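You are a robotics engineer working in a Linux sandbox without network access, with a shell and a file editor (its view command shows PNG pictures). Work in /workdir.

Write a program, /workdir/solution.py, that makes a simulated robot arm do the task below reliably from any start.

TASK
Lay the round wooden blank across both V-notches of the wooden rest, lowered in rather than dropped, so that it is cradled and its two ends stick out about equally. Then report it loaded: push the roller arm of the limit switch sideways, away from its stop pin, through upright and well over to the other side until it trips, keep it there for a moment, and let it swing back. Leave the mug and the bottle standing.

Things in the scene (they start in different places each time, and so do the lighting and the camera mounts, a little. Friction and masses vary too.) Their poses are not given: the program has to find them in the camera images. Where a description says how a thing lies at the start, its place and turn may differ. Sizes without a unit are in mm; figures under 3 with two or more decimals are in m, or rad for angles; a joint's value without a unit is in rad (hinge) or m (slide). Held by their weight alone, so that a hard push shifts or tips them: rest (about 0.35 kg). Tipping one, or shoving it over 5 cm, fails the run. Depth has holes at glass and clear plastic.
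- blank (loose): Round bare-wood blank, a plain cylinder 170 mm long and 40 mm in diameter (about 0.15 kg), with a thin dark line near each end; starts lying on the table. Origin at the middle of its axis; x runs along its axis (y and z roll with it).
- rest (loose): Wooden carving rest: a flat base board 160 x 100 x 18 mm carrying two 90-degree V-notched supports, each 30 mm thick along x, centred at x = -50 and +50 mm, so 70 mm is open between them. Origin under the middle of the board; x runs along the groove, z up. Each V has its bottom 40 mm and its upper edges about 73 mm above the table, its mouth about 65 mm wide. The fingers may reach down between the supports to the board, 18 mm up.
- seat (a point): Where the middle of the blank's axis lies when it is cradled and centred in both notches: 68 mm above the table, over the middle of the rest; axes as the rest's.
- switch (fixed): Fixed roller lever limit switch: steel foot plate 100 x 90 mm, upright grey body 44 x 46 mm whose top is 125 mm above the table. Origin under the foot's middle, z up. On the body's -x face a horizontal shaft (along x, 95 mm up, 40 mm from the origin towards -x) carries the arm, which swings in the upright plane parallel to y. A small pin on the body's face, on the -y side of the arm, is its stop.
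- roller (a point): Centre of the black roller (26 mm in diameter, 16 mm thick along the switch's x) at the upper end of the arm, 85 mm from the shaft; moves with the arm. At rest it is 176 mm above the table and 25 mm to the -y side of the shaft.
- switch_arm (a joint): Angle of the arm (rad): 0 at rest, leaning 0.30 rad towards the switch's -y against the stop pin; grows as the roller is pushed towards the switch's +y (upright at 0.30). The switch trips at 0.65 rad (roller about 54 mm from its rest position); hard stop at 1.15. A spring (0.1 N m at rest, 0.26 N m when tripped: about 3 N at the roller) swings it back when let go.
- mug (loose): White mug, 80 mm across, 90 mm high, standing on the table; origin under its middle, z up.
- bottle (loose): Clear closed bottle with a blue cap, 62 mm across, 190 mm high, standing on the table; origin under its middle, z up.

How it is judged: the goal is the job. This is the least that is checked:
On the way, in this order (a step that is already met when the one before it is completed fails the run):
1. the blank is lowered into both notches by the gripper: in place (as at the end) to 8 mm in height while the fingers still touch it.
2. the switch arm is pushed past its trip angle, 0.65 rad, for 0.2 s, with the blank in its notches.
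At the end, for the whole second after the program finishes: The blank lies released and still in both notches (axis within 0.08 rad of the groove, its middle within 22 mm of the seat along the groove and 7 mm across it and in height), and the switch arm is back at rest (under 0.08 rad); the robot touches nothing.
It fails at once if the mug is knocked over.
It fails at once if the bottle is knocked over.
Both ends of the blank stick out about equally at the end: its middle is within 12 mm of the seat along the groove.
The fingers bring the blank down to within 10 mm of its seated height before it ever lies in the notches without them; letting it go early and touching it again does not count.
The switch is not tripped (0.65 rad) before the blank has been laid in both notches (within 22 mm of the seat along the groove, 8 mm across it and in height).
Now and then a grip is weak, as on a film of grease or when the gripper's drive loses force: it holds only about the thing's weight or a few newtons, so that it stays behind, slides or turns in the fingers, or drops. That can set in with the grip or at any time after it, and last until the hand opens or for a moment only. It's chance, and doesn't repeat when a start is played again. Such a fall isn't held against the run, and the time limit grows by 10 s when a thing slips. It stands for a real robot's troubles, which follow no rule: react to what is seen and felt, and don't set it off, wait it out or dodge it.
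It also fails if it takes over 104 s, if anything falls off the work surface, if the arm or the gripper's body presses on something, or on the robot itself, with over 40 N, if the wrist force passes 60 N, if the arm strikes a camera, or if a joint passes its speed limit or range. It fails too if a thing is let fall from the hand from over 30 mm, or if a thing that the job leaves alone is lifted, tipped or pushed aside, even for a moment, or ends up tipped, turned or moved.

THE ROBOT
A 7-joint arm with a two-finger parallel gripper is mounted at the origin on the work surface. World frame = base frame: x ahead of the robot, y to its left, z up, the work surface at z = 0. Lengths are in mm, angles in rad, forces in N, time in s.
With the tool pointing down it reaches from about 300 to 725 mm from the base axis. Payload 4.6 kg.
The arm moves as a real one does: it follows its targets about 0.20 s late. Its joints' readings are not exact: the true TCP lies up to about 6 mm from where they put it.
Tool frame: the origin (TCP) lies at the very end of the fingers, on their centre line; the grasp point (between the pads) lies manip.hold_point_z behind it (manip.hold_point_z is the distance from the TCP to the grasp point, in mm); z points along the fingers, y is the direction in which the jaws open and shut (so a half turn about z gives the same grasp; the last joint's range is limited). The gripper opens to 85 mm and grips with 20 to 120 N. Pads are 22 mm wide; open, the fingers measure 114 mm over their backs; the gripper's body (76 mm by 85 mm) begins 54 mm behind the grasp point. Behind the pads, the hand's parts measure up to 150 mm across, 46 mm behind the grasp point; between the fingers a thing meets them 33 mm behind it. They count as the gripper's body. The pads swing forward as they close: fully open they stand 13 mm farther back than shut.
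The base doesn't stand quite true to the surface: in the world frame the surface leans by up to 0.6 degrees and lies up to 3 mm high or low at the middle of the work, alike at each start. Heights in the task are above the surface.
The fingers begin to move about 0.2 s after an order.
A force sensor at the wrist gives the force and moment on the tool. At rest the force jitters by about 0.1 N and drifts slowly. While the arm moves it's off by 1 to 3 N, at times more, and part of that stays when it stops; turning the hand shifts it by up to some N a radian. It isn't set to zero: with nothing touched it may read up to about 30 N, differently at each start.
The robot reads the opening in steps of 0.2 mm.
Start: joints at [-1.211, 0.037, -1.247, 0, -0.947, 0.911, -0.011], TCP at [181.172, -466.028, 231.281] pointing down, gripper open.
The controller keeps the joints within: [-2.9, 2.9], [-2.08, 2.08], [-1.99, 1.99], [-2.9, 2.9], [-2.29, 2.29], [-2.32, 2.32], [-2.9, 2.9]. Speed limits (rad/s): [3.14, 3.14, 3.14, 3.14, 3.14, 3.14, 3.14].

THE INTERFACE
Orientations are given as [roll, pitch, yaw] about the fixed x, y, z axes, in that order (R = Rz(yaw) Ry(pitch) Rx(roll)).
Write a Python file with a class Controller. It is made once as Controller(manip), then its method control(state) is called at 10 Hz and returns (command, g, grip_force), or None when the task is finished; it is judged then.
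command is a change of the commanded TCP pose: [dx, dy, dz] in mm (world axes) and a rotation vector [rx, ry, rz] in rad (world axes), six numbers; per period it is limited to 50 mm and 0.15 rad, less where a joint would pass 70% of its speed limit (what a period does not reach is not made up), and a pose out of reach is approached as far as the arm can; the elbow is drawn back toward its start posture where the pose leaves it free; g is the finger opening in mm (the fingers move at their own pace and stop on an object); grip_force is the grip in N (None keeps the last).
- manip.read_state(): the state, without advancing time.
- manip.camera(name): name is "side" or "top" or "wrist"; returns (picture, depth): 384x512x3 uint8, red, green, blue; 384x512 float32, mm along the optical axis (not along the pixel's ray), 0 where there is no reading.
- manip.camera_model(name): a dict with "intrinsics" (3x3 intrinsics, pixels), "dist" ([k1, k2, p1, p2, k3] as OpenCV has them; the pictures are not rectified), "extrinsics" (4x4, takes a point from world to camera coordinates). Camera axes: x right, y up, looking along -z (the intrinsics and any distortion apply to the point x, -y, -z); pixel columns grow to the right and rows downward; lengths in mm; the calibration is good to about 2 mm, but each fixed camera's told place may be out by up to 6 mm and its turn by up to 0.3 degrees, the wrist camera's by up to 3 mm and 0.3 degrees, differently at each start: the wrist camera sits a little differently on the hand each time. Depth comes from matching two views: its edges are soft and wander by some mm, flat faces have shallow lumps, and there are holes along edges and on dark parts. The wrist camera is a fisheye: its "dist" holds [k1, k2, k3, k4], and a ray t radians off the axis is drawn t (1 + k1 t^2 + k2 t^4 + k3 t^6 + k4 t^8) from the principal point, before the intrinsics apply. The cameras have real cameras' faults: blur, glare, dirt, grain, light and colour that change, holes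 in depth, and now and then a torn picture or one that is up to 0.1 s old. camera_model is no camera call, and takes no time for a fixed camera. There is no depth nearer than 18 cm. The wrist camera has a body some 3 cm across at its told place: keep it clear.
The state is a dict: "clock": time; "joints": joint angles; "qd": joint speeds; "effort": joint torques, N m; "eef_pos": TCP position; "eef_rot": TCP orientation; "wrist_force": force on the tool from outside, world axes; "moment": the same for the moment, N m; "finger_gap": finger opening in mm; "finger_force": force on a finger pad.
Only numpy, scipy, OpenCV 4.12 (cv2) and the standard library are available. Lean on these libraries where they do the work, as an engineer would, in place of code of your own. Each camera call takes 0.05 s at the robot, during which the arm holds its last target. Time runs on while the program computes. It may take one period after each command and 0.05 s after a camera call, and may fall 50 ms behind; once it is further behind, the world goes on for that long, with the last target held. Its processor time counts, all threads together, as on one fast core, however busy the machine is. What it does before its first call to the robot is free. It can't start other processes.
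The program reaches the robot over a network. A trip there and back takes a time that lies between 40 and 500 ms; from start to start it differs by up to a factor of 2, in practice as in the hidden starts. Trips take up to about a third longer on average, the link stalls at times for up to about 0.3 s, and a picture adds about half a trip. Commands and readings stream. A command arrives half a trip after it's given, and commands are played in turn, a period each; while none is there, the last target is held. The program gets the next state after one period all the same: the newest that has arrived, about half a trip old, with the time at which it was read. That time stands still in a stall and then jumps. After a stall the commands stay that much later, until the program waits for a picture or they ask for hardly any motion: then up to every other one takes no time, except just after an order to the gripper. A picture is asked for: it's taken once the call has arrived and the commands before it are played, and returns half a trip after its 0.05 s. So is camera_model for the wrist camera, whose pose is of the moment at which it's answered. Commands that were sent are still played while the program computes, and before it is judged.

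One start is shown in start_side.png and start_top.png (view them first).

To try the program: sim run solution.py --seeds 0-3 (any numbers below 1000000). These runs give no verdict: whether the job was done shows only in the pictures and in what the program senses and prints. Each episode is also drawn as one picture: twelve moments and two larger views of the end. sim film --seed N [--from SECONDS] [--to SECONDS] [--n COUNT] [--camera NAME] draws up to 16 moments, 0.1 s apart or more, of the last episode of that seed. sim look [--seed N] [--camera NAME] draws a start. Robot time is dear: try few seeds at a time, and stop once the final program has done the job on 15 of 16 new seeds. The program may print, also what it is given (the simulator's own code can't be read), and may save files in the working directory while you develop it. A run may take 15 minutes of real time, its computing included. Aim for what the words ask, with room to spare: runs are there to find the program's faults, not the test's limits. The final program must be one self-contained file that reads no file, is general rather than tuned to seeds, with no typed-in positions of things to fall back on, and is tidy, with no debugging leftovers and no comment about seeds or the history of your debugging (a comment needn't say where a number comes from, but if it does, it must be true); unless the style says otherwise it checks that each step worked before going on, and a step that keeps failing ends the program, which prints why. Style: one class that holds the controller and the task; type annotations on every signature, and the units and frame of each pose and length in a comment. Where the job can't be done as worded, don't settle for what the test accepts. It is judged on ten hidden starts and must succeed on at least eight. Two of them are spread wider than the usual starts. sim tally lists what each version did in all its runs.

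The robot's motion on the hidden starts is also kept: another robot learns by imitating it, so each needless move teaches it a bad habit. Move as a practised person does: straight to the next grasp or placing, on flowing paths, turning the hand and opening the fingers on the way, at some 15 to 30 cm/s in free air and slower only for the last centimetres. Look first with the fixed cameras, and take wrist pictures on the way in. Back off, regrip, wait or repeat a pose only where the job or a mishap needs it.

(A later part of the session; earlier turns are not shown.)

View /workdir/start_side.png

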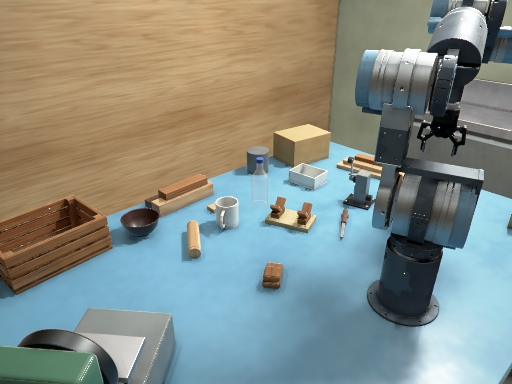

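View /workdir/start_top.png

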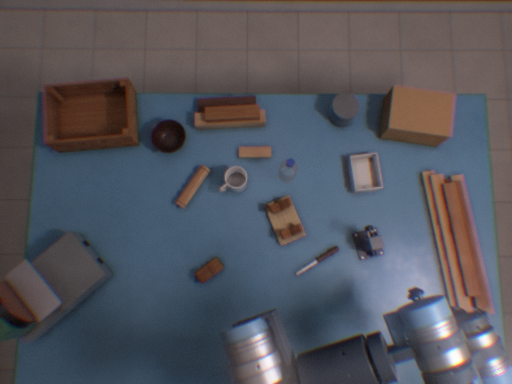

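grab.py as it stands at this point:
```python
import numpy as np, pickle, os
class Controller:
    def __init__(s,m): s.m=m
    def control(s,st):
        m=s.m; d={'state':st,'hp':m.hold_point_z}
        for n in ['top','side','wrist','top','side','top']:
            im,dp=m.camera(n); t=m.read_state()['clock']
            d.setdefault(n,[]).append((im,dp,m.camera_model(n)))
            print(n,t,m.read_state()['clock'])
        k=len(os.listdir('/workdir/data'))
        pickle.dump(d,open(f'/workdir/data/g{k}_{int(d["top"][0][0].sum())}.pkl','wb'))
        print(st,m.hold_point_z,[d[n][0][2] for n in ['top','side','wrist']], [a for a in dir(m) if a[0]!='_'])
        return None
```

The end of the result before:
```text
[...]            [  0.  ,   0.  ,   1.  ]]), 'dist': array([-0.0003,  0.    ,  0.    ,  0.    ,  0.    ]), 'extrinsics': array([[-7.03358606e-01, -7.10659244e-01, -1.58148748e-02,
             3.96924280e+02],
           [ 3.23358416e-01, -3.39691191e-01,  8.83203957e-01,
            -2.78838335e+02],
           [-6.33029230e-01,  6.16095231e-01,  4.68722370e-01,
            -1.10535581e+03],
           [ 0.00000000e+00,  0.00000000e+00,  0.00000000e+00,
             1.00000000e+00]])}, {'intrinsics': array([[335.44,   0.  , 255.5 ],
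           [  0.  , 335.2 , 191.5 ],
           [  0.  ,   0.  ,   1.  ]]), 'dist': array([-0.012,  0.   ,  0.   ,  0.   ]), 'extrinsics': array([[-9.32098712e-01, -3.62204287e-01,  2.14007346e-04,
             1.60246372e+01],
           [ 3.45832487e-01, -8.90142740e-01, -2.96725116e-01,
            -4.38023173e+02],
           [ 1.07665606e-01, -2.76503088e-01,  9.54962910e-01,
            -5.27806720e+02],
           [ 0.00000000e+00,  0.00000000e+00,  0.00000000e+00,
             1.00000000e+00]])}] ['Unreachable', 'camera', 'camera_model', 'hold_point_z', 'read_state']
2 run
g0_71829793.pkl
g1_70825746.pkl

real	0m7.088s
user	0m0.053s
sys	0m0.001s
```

```bash
cd /workdir; sed -i "s/print(st,m.hold.*//; s/print(n,t.*//; s/\['top','side','wrist','top','side','top'\]/['top','side','top']/; s/f'\/workdir\/data\/g{k}_/f'\/workdir\/data\/g{k:02d}_/" grab.py; mv data/g0_* data/g00_a.pkl; mv data/g1_* data/g01_a.pkl; sim run grab.py --seeds 2-15 | grep seed; ls data
cat > viz.py <<'E'
import numpy as np,cv2,pickle,glob
def cloud(dp,m,fish=False):
    v,u=np.mgrid[:384,:512]; p=np.stack([u,v],-1).reshape(-1,1,2).astype(np.float64)
    K=np.array(m['intrinsics']);D=np.array(m['dist'])
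    n=(cv2.fisheye.undistortPoints(p,K,D) if fish else cv2.undistortPoints(p,K,D)).reshape(384,512,2)
    c=np.stack([n[...,0]*dp,-n[...,1]*dp,-dp],-1); T=np.linalg.inv(m['extrinsics'])
    return c@T[:3,:3].T+T[:3,3]
def col(z,ok,lo=-10,hi=130):
    c=cv2.applyColorMap(np.uint8(np.clip((z-lo)/(hi-lo),0,1)*255),cv2.COLORMAP_TURBO); c[~ok]=255; return c
if __name__=='__main__':
  rows=[]
  for f in sorted(glob.glob('data/g*'))[:3]:
    d=pickle.load(open(f,'rb'))
    im,dp,m=d['top'][0]; P=cloud(dp,m)
    s=np.s_[120:300,110:400]
    rows.append(cv2.resize(np.hstack([im[s][...,::-1],col(P[...,2],dp>0)[s]]),None,fx=3,fy=3,interpolation=0))
  cv2.imwrite('a.png',np.vstack(rows))
  rows=[]
  for f in sorted(glob.glob('data/g*'))[:2]:
    d=pickle.load(open(f,'rb'))
    im,dp,m=d['side'][0]; P=cloud(dp,m)
    s=np.s_[140:330,110:400]
    rows.append(cv2.resize(np.hstack([im[s][...,::-1],col(P[...,2],dp>0)[s]]),None,fx=3,fy=3,interpolation=0))
  im,dp,m=d['wrist'][0]; P=cloud(dp,m,True)
  rows.append(cv2.resize(np.hstack([im[...,::-1],col(P[...,2],dp>0,-10,50)]),(1740,652)))
  cv2.imwrite('b.png',np.vstack(rows))
E
python3 viz.py
```

View /workdir/a.png

View /workdir/b.png

```text
seed 2: ran (3.29 s)
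seed 3: ran (2.43 s)
seed 4: ran (2.5 s)
seed 5: ran (3.29 s)
seed 6: ran (3.21 s)
seed 7: ran (2.68 s)
seed 8: ran (2.7 s)
seed 9: ran (2.6 s)
seed 10: ran (2.58 s)
seed 11: ran (2.52 s)
seed 12: ran (2.56 s)
seed 13: ran (2.79 s)
seed 14: ran (3.09 s)
seed 15: ran (3.17 s)
g00_a.pkl
g01_a.pkl
g02_64915546.pkl
g03_58719239.pkl
g04_64337134.pkl
g05_82745274.pkl
g06_64410105.pkl
g07_66730991.pkl
g08_50545280.pkl
g09_103262080.pkl
g10_114927731.pkl
g11_76323000.pkl
g12_73916946.pkl
g13_59505683.pkl
g14_67471775.pkl
g15_65894964.pkl
```

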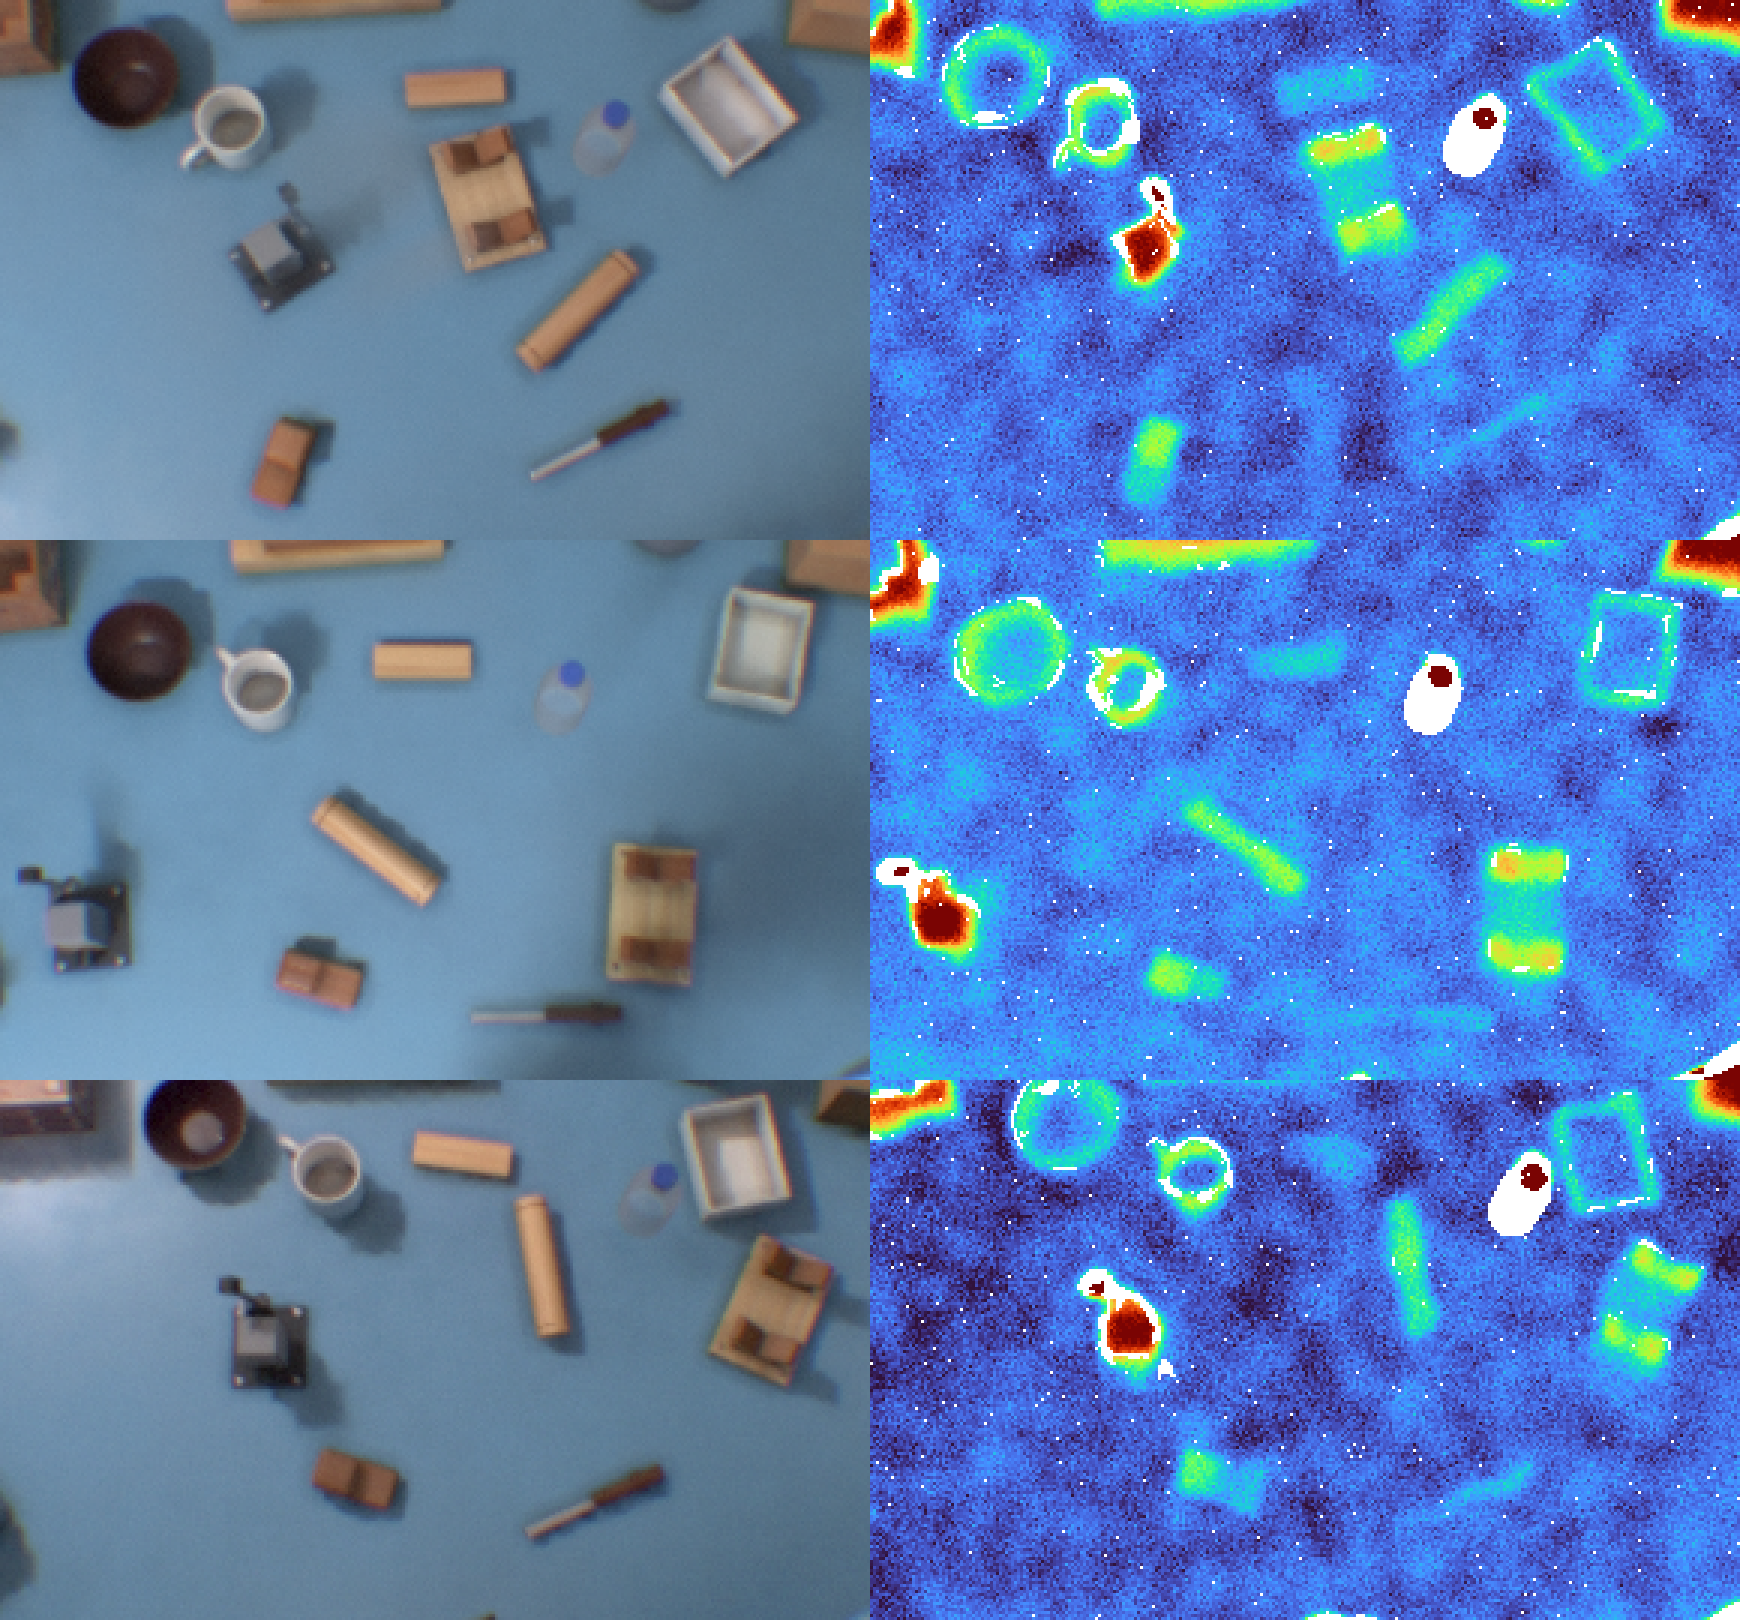

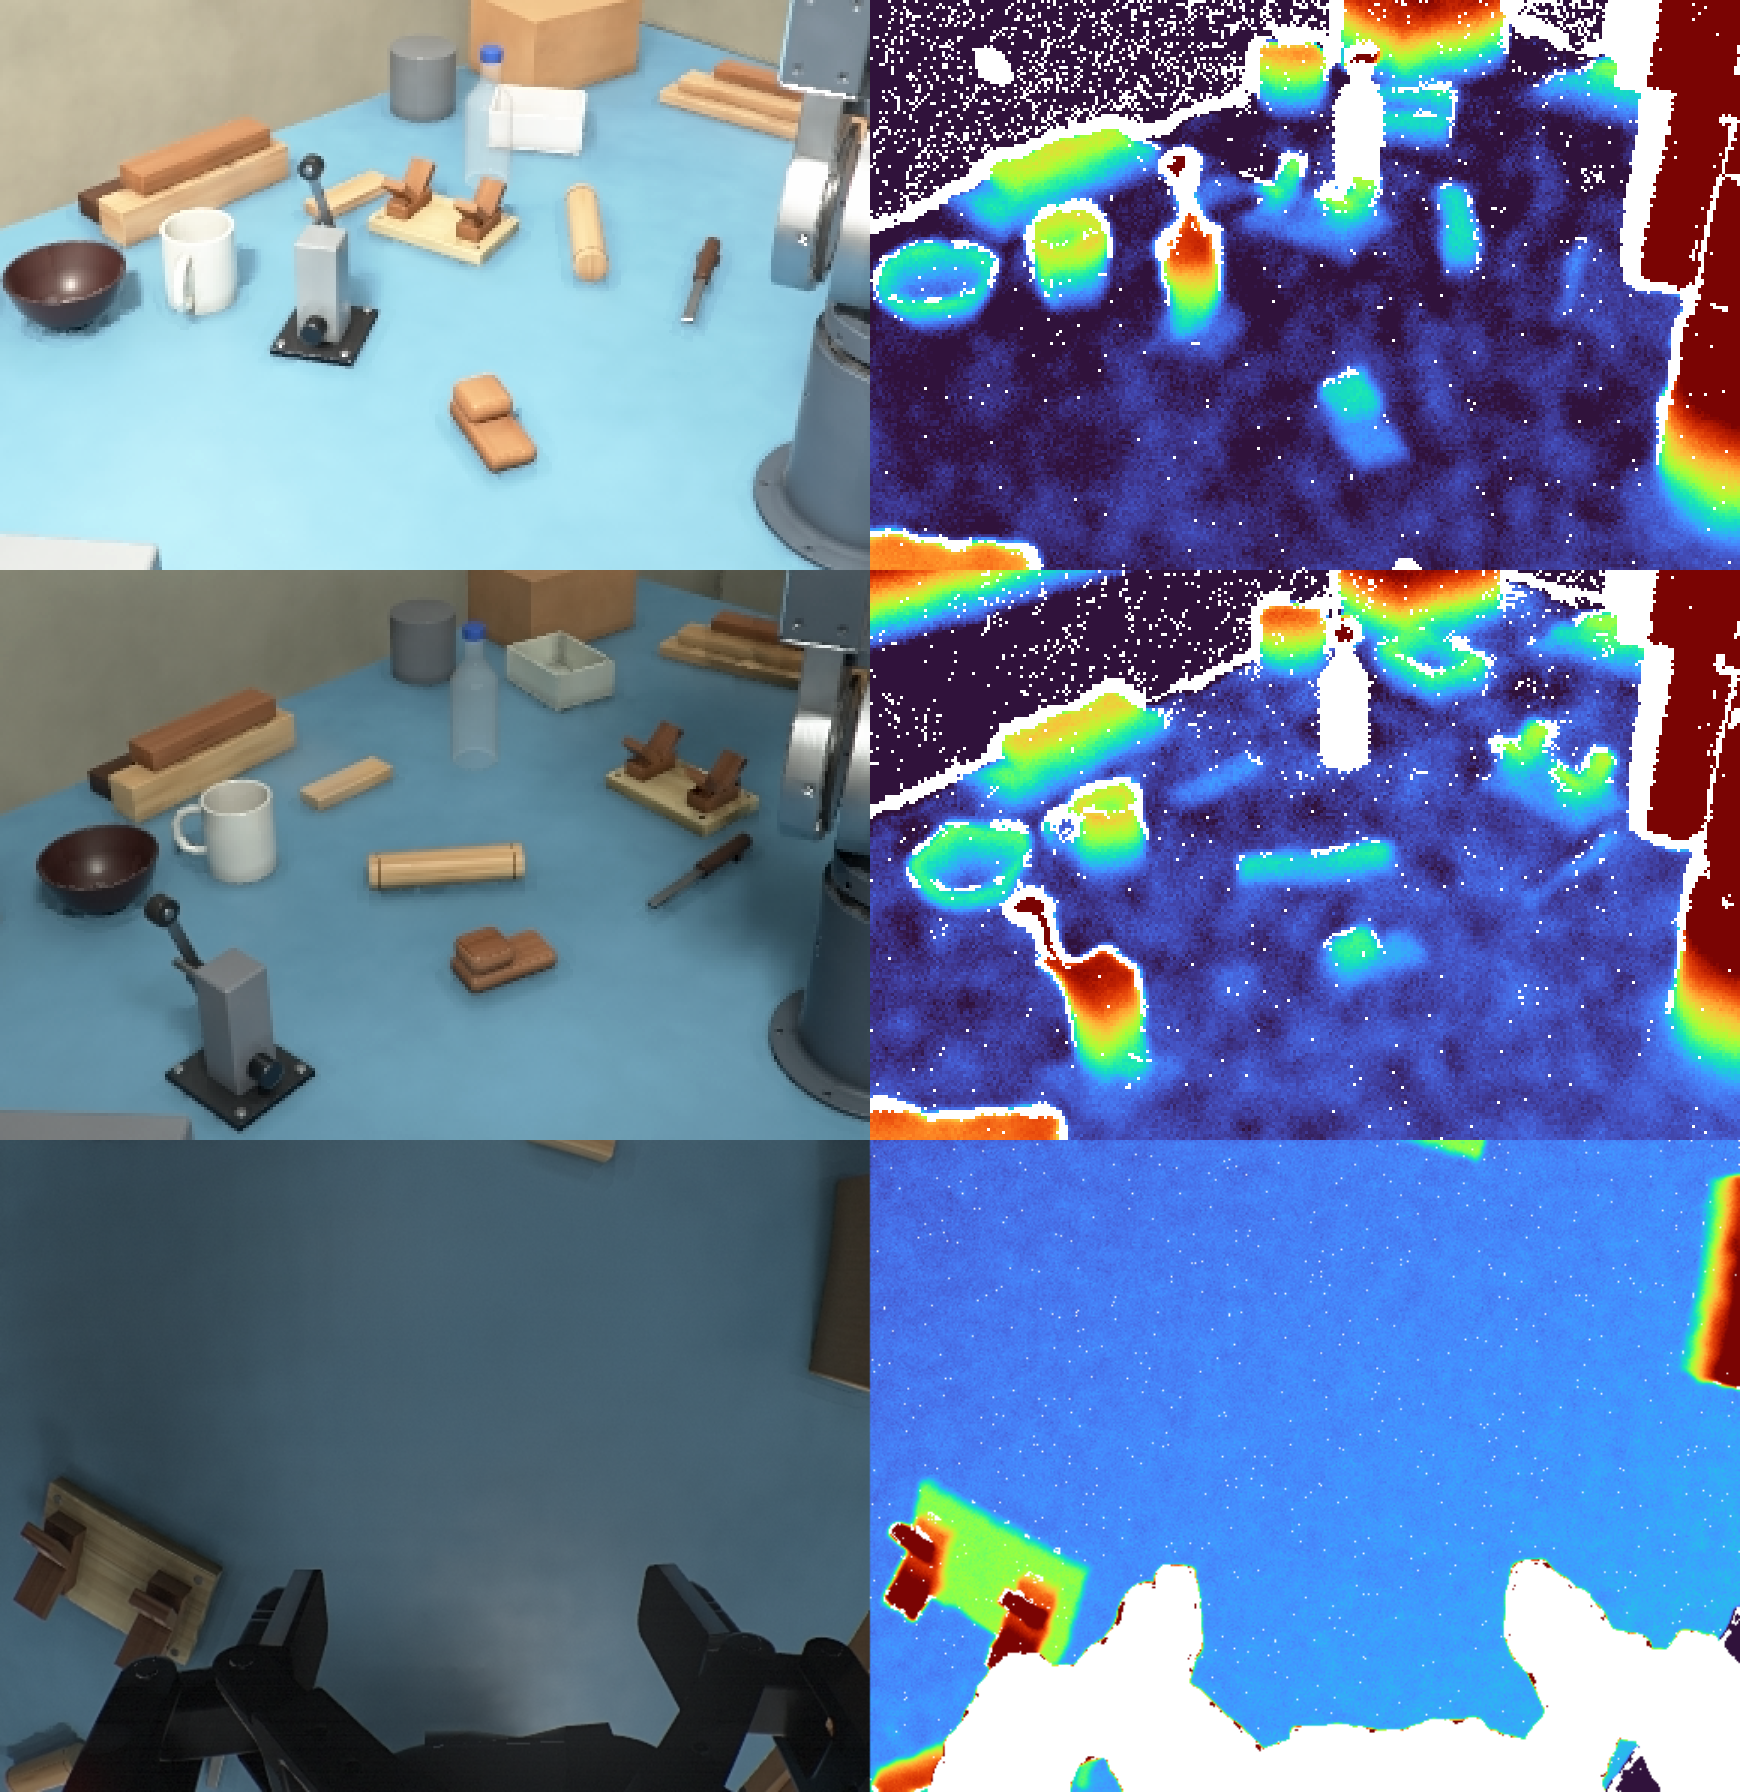

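```bash
cd /workdir; python3 -c "
from viz import *
A=[];B=[]
for f in sorted(glob.glob('data/g*')):
    d=pickle.load(open(f,'rb'))
    im,dp,m=d['top'][0]; P=cloud(dp,m)
    s=np.s_[110:310,100:420]
    A.append(cv2.resize(im[s][...,::-1],None,fx=1.5,fy=1.5)); B.append(cv2.resize(col(P[...,2],dp>0)[s],None,fx=1.5,fy=1.5))
    print(np.abs(d['top'][1][1]-dp)[150:250,150:350].mean().round(1), end=' ')
for n,X in (('a',A),('b',B)): cv2.imwrite(n+'.png',np.vstack([np.hstack(X[i:i+4]) for i in range(0,16,4)]))
"
```

View /workdir/a.png

View /workdir/b.png

```text
48.8 43.7 37.5 31.3 41.8 35.3 47.6 48.9 48.3 42.5 46.5 30.7 44.7 42.2 45.4 49.3
```

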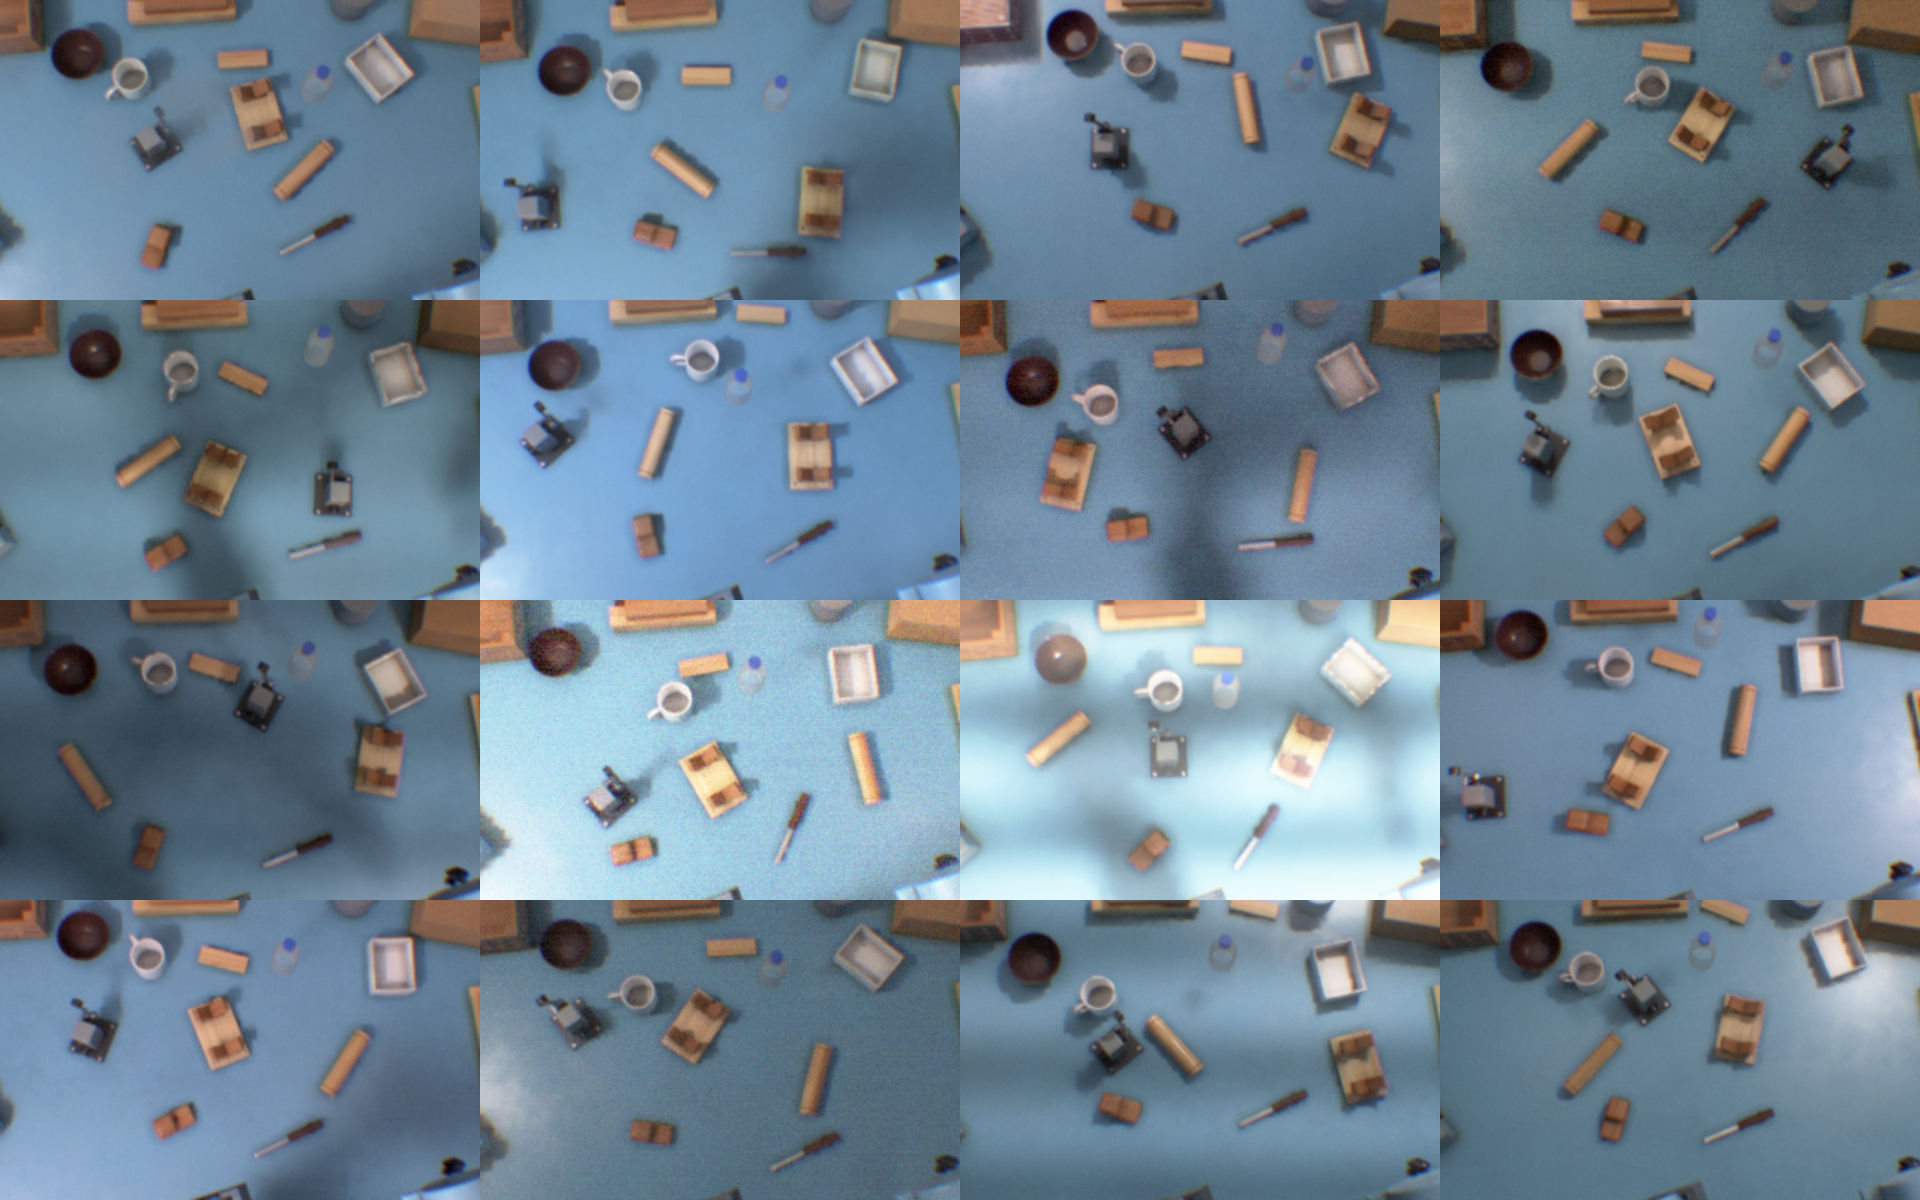

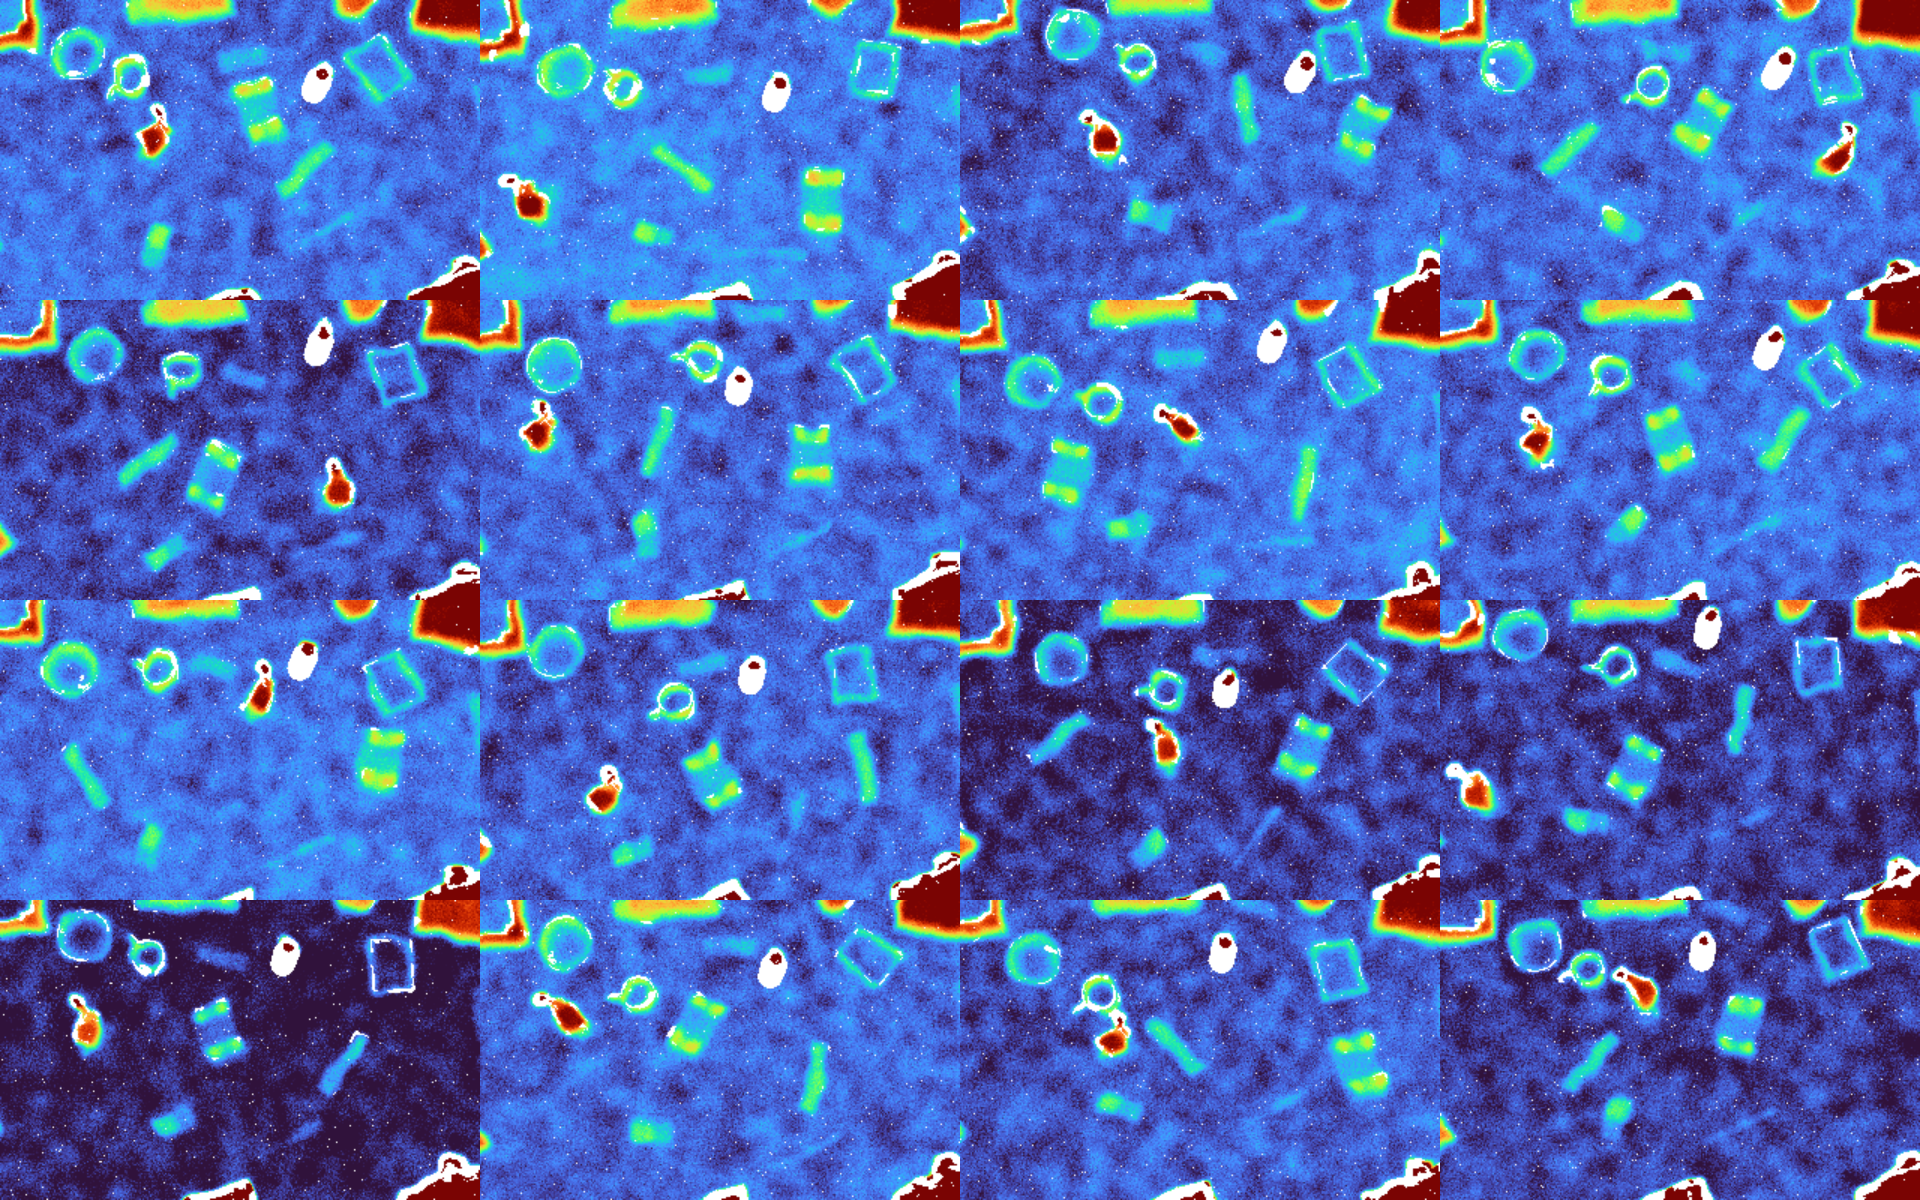

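```bash
cd /workdir; cat > proto.py <<'E'
from viz import *
import time
from scipy import ndimage
CELL=5.;EXT=850.
N=int(2*EXT/CELL)+1
def survey(dp,m):
    P=cloud(dp,m); eye=np.linalg.inv(m['extrinsics'])[:3,3]; ok=dp>0
    r=np.hypot(P[...,0],P[...,1])
    Q=P[ok&(r>250)&(r<780)&(P[...,0]>150)&(abs(P[...,2])<60)][::7]
    A=np.c_[Q[:,:2],np.ones(len(Q))]; c=np.array([0,0,np.median(Q[:,2])])
    for t in (15,10,10):
        k=abs(Q[:,2]-A@c)<t; c=np.linalg.lstsq(A[k],Q[k,2])[0]
    h=P[...,2]-P[...,:2]@c[:2]-c[2]
    R=cloud(np.ones_like(dp),m)-eye
    P=eye+R*((h-eye[2])/R[...,2])[...,None]
    arm=ndimage.binary_dilation(ok&(h>230),iterations=6)
    Q=P[ok&~arm]
    ij=np.round((Q[:,:2]+EXT)/CELL).astype(int); k=((ij>=0)&(ij<N)).all(1)
    H=np.zeros((N,N),np.float32); np.maximum.at(H,tuple(ij[k].T),Q[k,2])
    return H,P,c
def blank(x,y): return np.where((abs(x)<85)&(abs(y)<20),20+np.sqrt(np.maximum(400-y*y,0)),0)
def rest(x,y): return np.where((abs(abs(x)-50)<15)&(abs(y)<45),np.minimum(40+abs(y),70),18*((abs(x)<80)&(abs(y)<50)))
def match(H,f,hx,hy):
    g=np.arange(-24,25)*CELL; X,Y=np.meshgrid(g,g,indexing='ij')
    G=np.arange(N)*CELL-EXT; r=np.hypot(G[:,None],G[None]); reach=(r>260)&(r<790)&(G[:,None]>0)
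    Hc=np.minimum(H,90); best=np.full(H.shape,9.,np.float32); ang=np.zeros(H.shape)
    for a in np.arange(-90,90,6):
        c,s=np.cos(np.radians(a)),np.sin(np.radians(a)); x=c*X+s*Y;y=c*Y-s*X
        M=((abs(x)<hx)&(abs(y)<hy)).astype(np.float32); T=cv2.GaussianBlur(f(x,y).astype(np.float32),(0,0),1)*M
        E=(cv2.filter2D(Hc*Hc,-1,M)-2*cv2.filter2D(Hc,-1,T))/(T*T).sum()+1
        k=E<best; best[k]=E[k]; ang[k]=a
    best[~reach]=9; out=[]
    for _ in range(2):
        i=np.unravel_index(best.argmin(),best.shape); out.append((G[i[0]],G[i[1]],ang[i],round(float(best[i]),2)))
        best[np.hypot(G[:,None]-G[i[0]],G[None]-G[i[1]])<80]=9
    return np.array(out).tolist()
if __name__=='__main__':
 Hs=[]
 for f in sorted(glob.glob('data/g*')):
    d=pickle.load(open(f,'rb')); im,dp,m=d['top'][0]
    t=time.time();H,P,c=survey(dp,m); t1=time.time()
    print(f[5:8],match(H,blank,105,38),match(H,rest,95,65),round(t1-t,2),round(time.time()-t1,2))
    Hs.append(col(H,H>-1,0,200)[::-1,::-1][:140,40:300])
 cv2.imwrite('a.png',cv2.resize(np.vstack([np.hstack(Hs[i:i+4]) for i in range(0,16,4)]),None,fx=1.8,fy=1.8,interpolation=0))
E
python3 proto.py
```

View /workdir/a.png

```text
g00 [[470.0, -175.0, -42.0, 0.12], [695.0, -320.0, 30.0, 0.29]] [[610.0, -65.0, 18.0, 0.15], [705.0, -40.0, 12.0, 0.35]] 0.09 0.78
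g01 [[470.0, 90.0, 54.0, 0.11], [520.0, 155.0, 54.0, 0.4]] [[385.0, -240.0, -6.0, 0.11], [695.0, 370.0, -90.0, 0.43]] 0.07 0.71
g02 [[600.0, -105.0, 12.0, 0.13], [730.0, -300.0, 12.0, 0.45]] [[555.0, -390.0, -24.0, 0.13], [595.0, -105.0, 36.0, 0.51]] 0.06 0.72
g03 [[520.0, 245.0, -42.0, 0.12], [355.0, 140.0, 54.0, 0.42]] [[590.0, -75.0, -30.0, 0.12], [465.0, 230.0, 48.0, 0.47]] 0.07 0.75
g04 [[485.0, 225.0, -54.0, 0.17], [275.0, 165.0, -48.0, 0.34]] [[450.0, 60.0, -24.0, 0.14], [355.0, 105.0, -30.0, 0.44]] 0.08 0.77
g05 [[525.0, 130.0, -18.0, 0.11], [305.0, 165.0, -6.0, 0.38]] [[490.0, -235.0, -6.0, 0.15], [525.0, 130.0, 0.0, 0.5]] 0.07 0.78
g06 [[440.0, -270.0, -12.0, 0.17], [750.0, 20.0, -90.0, 0.36]] [[465.0, 290.0, -12.0, 0.11], [680.0, 380.0, -48.0, 0.36]] 0.08 0.78
g07 [[550.0, -245.0, -30.0, 0.17], [695.0, -310.0, 36.0, 0.39]] [[540.0, 30.0, 24.0, 0.13], [560.0, -225.0, -30.0, 0.45]] 0.08 0.79
g08 [[440.0, 335.0, 36.0, 0.09], [300.0, 175.0, -6.0, 0.35]] [[500.0, -365.0, -12.0, 0.19], [595.0, -385.0, -12.0, 0.42]] 0.07 0.79
g09 [[475.0, -355.0, 6.0, 0.12], [275.0, 225.0, -66.0, 0.37]] [[460.0, 5.0, 30.0, 0.12], [680.0, -345.0, -90.0, 0.46]] 0.08 0.8
g10 [[540.0, 345.0, -48.0, 0.17], [670.0, -345.0, 42.0, 0.38]] [[510.0, -250.0, -24.0, 0.1], [685.0, -390.0, -48.0, 0.49]] 0.07 0.77
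g11 [[590.0, -160.0, -12.0, 0.12], [340.0, 190.0, 78.0, 0.35]] [[470.0, 90.0, -24.0, 0.1], [380.0, 125.0, -18.0, 0.39]] 0.07 0.74
g12 [[465.0, -275.0, -36.0, 0.1], [725.0, 35.0, 72.0, 0.41]] [[535.0, 30.0, 24.0, 0.14], [360.0, 140.0, 12.0, 0.48]] 0.07 0.77
g13 [[445.0, -235.0, -12.0, 0.13], [310.0, 140.0, 84.0, 0.44]] [[570.0, 50.0, -30.0, 0.17], [360.0, 180.0, 18.0, 0.51]] 0.07 0.76
g14 [[500.0, 45.0, 42.0, 0.12], [355.0, 175.0, 78.0, 0.37]] [[465.0, -400.0, 18.0, 0.15], [680.0, 390.0, -90.0, 0.42]] 0.07 0.98
g15 [[465.0, 220.0, -42.0, 0.11], [340.0, 155.0, -12.0, 0.47]] [[560.0, -140.0, -12.0, 0.16], [395.0, 200.0, 48.0, 0.46]] 0.11 1.19
```

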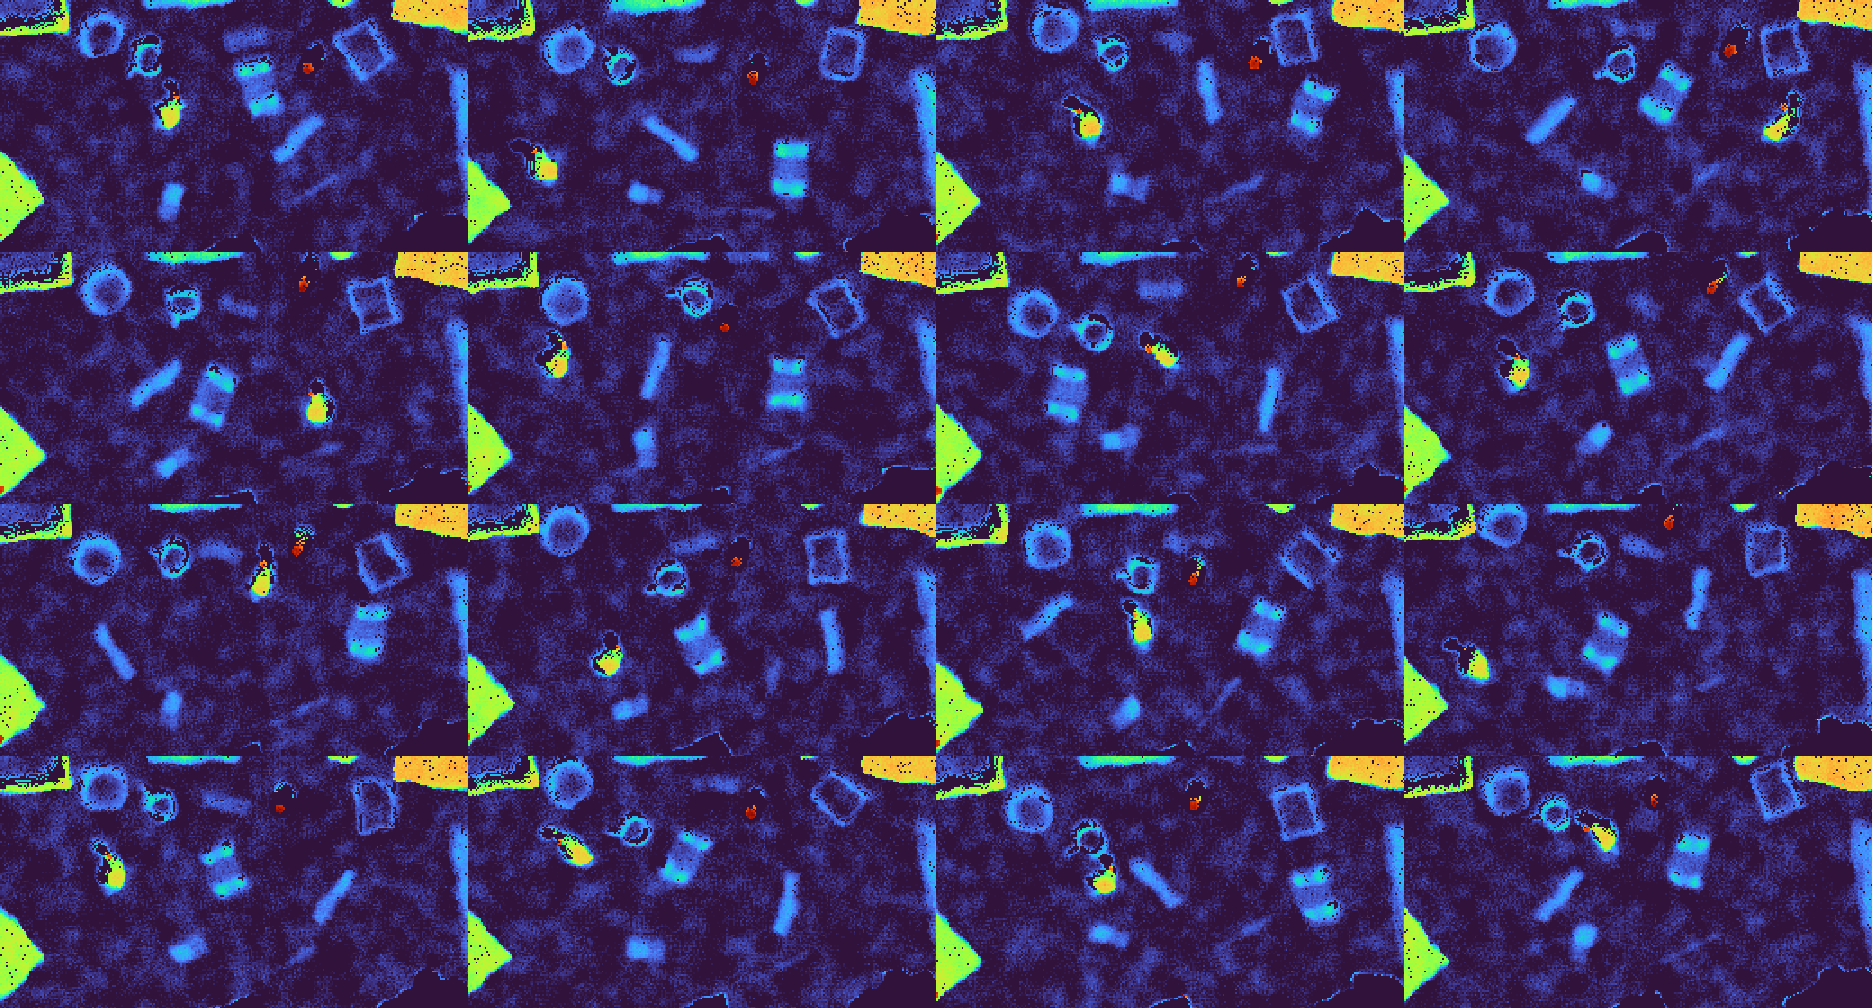

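```bash
cd /workdir; cat > explore.py <<'E'
import sys; sys.path.insert(0,'/workdir')
import numpy as np, cv2, pickle, time
from scipy.spatial.transform import Rotation as Rot
from scipy import ndimage
from proto import survey,match,blank,rest,CELL,EXT,N
from viz import cloud
class Controller:
    def __init__(s,m): s.m=m; s.gen=s.task(); s.g=85; s.f=25; s.log=[]; s.pics=[]; s.tag=''
    def control(s,st):
        s.st=st; c=next(s.gen,None); s.log.append((s.tag,st,s.cmd.copy()))
        if c is None:
            pickle.dump((s.log,s.pics,s.he),open(f'/workdir/data/e{int(s.b[0])}.pkl','wb')); return None
        return c,s.g,s.f
    def R(s,p): return Rot.from_euler('xyz',[np.pi,0,p[3]])
    def sync(s):
        st=s.m.read_state(); s.cmd=np.r_[st['eef_pos'],st['eef_rot'][2]]; return st
    def move(s,pts,settle=2):
        P=[s.cmd.copy()];T=[0]
        for p,v in pts:
            p=np.array(p,float); T.append(T[-1]+max(np.linalg.norm(p[:3]-P[-1][:3])/v,abs(p[3]-P[-1][3])/1.,1e-3));P.append(p)
        t=np.arange(-.5,T[-1]+.6,.1); Q=np.stack([np.interp(t,T,c) for c in np.array(P).T],1)
        k=np.hanning(7);Q=ndimage.convolve1d(Q,k/k.sum(),axis=0,mode='nearest')
        for q in Q[3:-2]:
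            d=q-s.cmd; s.cmd=q; yield np.r_[d[:3],0,0,d[3]]
        yield from s.wait(settle)
    def wait(s,n):
        for _ in range(n): yield np.zeros(6)
    def pic(s,tag):
        t0=s.st['clock']; im,dp=s.m.camera('wrist'); st=s.sync(); T=np.eye(4);T[:3,:3]=Rot.from_euler('xyz',st['eef_rot']).as_matrix();T[:3,3]=st['eef_pos']
        m=dict(s.wm); m['extrinsics']=np.linalg.inv(T@s.he); s.pics.append((tag,im,dp,m,st)); print(tag,t0,st['clock'],abs(st['qd']).max().round(3))
        return cloud(dp,m,True),dp>0
    def task(s):
        s.wm=s.m.camera_model('wrist'); st=s.sync()
        T=np.eye(4);T[:3,:3]=Rot.from_euler('xyz',st['eef_rot']).as_matrix();T[:3,3]=st['eef_pos']
        s.he=np.linalg.inv(T)@np.linalg.inv(s.wm['extrinsics']); print(s.he.round(3))
        im,dp=s.m.camera('top'); H,P,c=survey(dp,s.m.camera_model('top'))
        s.b=b=match(H,blank,105,38)[0]; r=match(H,rest,95,65)[0]
        G=np.arange(N)*CELL-EXT; S=cv2.blur((abs(H-122)<20).astype('f4'),(9,9))*(np.hypot(G[:,None],G[None])<680)*(G[:,None]>300)
        i=np.unravel_index(S.argmax(),S.shape); sw=G[list(i)]
        ya=np.radians(b[2]); s.g=70; s.tag='toblank'
        yield from s.move([([b[0],b[1],231,ya],250),([b[0],b[1],135,ya],200)])
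        P,ok=s.pic('blank'); u=np.array([np.cos(ya),np.sin(ya)]); d=P[...,:2]-b[:2]
        Q=P[ok&(abs(d@u)<110)&(abs(d@[-u[1],u[0]])<40)&(P[...,2]>26)]
        (cx,cy),(w,h),a=cv2.minAreaRect(Q[:,:2].astype('f4')); a=np.radians(a+(90 if h>w else 0)); ya+=(a-ya+np.pi/2)%np.pi-np.pi/2
        top=np.percentile(Q[:,2],90); print(b,cx,cy,w,h,np.degrees(ya),top); s.tag='down'
        yield from s.move([([cx,cy,60,ya],150),([cx,cy,top-33,ya],60)])
        s.g=0; s.tag='close'; yield from s.wait(14); s.pic('held0'); s.tag='carry'
        yr=np.radians(r[2]); v=np.array([-np.sin(yr),np.cos(yr)]); v*=np.sign(v@(np.array(b[:2])-r[:2])); l=r[:2]+110*v
        yield from s.move([([cx,cy,135,ya],150),([*l,135,yr],250)])
        P,ok=s.pic('rest'); u=np.array([np.cos(yr),np.sin(yr)]); d=P[...,:2]-r[:2]
        k=ok&(abs(d@u)<100)&(abs(d@v)<70); Q=P[k&(P[...,2]>60)&(P[...,2]<95)]
        (cx,cy),(w,h),a=cv2.minAreaRect(Q[:,:2].astype('f4')); a=np.radians(a+(90 if h>w else 0)); yr+=(a-yr+np.pi/2)%np.pi-np.pi/2
        zb=np.median(P[ok&(abs(d@u)<25)&(abs(d@v)<35)][:,2]); print(r,cx,cy,w,h,np.degrees(yr),zb); s.tag='lower'
        z=zb+50-13
        yield from s.move([([cx,cy,120,yr],150),([cx,cy,z+5,yr],80)],8); s.tag='step'; f0=s.st['wrist_force'].copy()
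        for _ in range(9):
            s.cmd=s.cmd-[0,0,1,0]; yield np.array([0,0,-1.,0,0,0]); yield from s.wait(7)
            print('step',round(s.cmd[2]-z,1),round(s.st['eef_pos'][2]-z,1),(s.st['wrist_force']-f0).round(1),s.st['finger_gap'])
            if s.st['wrist_force'][2]-f0[2]>20: break
        s.g=62; s.tag='open'; yield from s.wait(6); s.tag='up'
        yield from s.move([([cx,cy,160,yr],150)]); s.pic('check'); s.g=0; s.tag='tosw'
        yield from s.move([([cx,cy,240,yr],200),([sw[0]+40,sw[1]+60,240,0],250)]); s.pic('switch')
        yield from s.move([([sw[0]+40,sw[1]+60,260,0],250)]); s.pic('switch')
E
sim run explore.py --seeds 1-2
```

```text
seed 1: ran (33.36 s, 1.06 s of it while the program computed)
  peaks (forces smoothed over 0.04 s; joint_speed as a share of its limit): {'wrist_N': 33.52, 'joint_speed': 0.21}
  printed:
    [[  -0.       0.955    0.296   74.976]
     [   1.       0.      -0.     -16.   ]
     [  -0.       0.296   -0.955 -142.971]
     [   0.       0.       0.       1.   ]]
    blank 5.6667 6.3583 0.004
    [465.0, 90.0, 54.0, 0.12] 460.1077880859375 70.74275970458984 184.5664520263672 60.04326248168945 42.715770721435554 38.118794853712586
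    held0 10.0583 10.725 0.002
    rest 13.325 13.9917 0.003
    [385.0, -240.0, -6.0, 0.13] 383.05010986328125 -232.7313690185547 122.23188018798828 137.1665802001953 -5.788444519042931 17.783689887800705
    step 4.0 4.1 [-0.2  0.2 -0.2] 40.260999999999996
    step 3.0 3.2 [-0.3 -0.1 -0.1] 40.260999999999996
    step 2.0 2.1 [-0.2 -0.3 -0. ] 40.260999999999996
    step 1.0 1.3 [-0.3  0.   2.1] 40.260999999999996
    step 0.0 0.1 [ 0.1 -0.3  2.9] 40.260999999999996
    step -1.0 -0.4 [-2.4  1.3 13.5] 40.260999999999996
    step -2.0 -0.6 [-6.1  4.5 29.2] 40.260999999999996
    check 24.6833 25.3333 0.003
    switch 29.5833 30.2667 0.004
    switch 31.1917 31.8583 0.006
seed 2: ran (33.13 s, 0.82 s of it while the program computed)
  peaks (forces smoothed over 0.04 s; joint_speed as a share of its limit): {'wrist_N': 34.1, 'joint_speed': 0.25}
  printed:
    [[  -0.       0.955    0.296   74.983]
     [   1.       0.      -0.     -16.004]
     [  -0.       0.296   -0.955 -142.974]
     [   0.       0.       0.       1.   ]]
    blank 6.15 6.8417 0.004
    [520.0, 240.0, -42.0, 0.17] 510.5504150390625 258.9577331542969 64.35890197753906 178.9044647216797 -41.83839035034182 36.22638770878363
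    held0 10.5417 11.1667 0.003
    rest 14.025 14.7167 0.002
    [590.0, -75.0, -30.0, 0.11] 592.4127807617188 -67.9796371459961 121.56097412109375 205.86265563964844 -24.334930419921864 15.727083504726238
    step 4.0 4.0 [-0.5  0.1  0.2] 39.120000000000005
    step 3.0 3.0 [-0.2  0.   0.1] 39.120000000000005
    step 2.0 2.0 [-0.3  0.  -0.1] 39.120000000000005
    step 1.0 1.0 [-0.5  0.   0.1] 39.120000000000005
    step 0.0 0.1 [-0.4  0.1  0.2] 39.120000000000005
    step -1.0 -0.9 [-0.3 -0.3  1.4] 39.120000000000005
    step -2.0 -1.1 [-5.3 -0.2 14.5] 39.120000000000005
    step -3.0 -1.2 [-10.5   0.1  28. ] 39.120000000000005
    check 26.1833 26.9083 0.003
    switch 29.2333 29.9667 0.004
    switch 30.6333 31.5917 0.005
seed 1 drawn, picture: /workdir/pics/film_18_1.png
seed 2 drawn, picture: /workdir/pics/film_18_2.png
2 run
```

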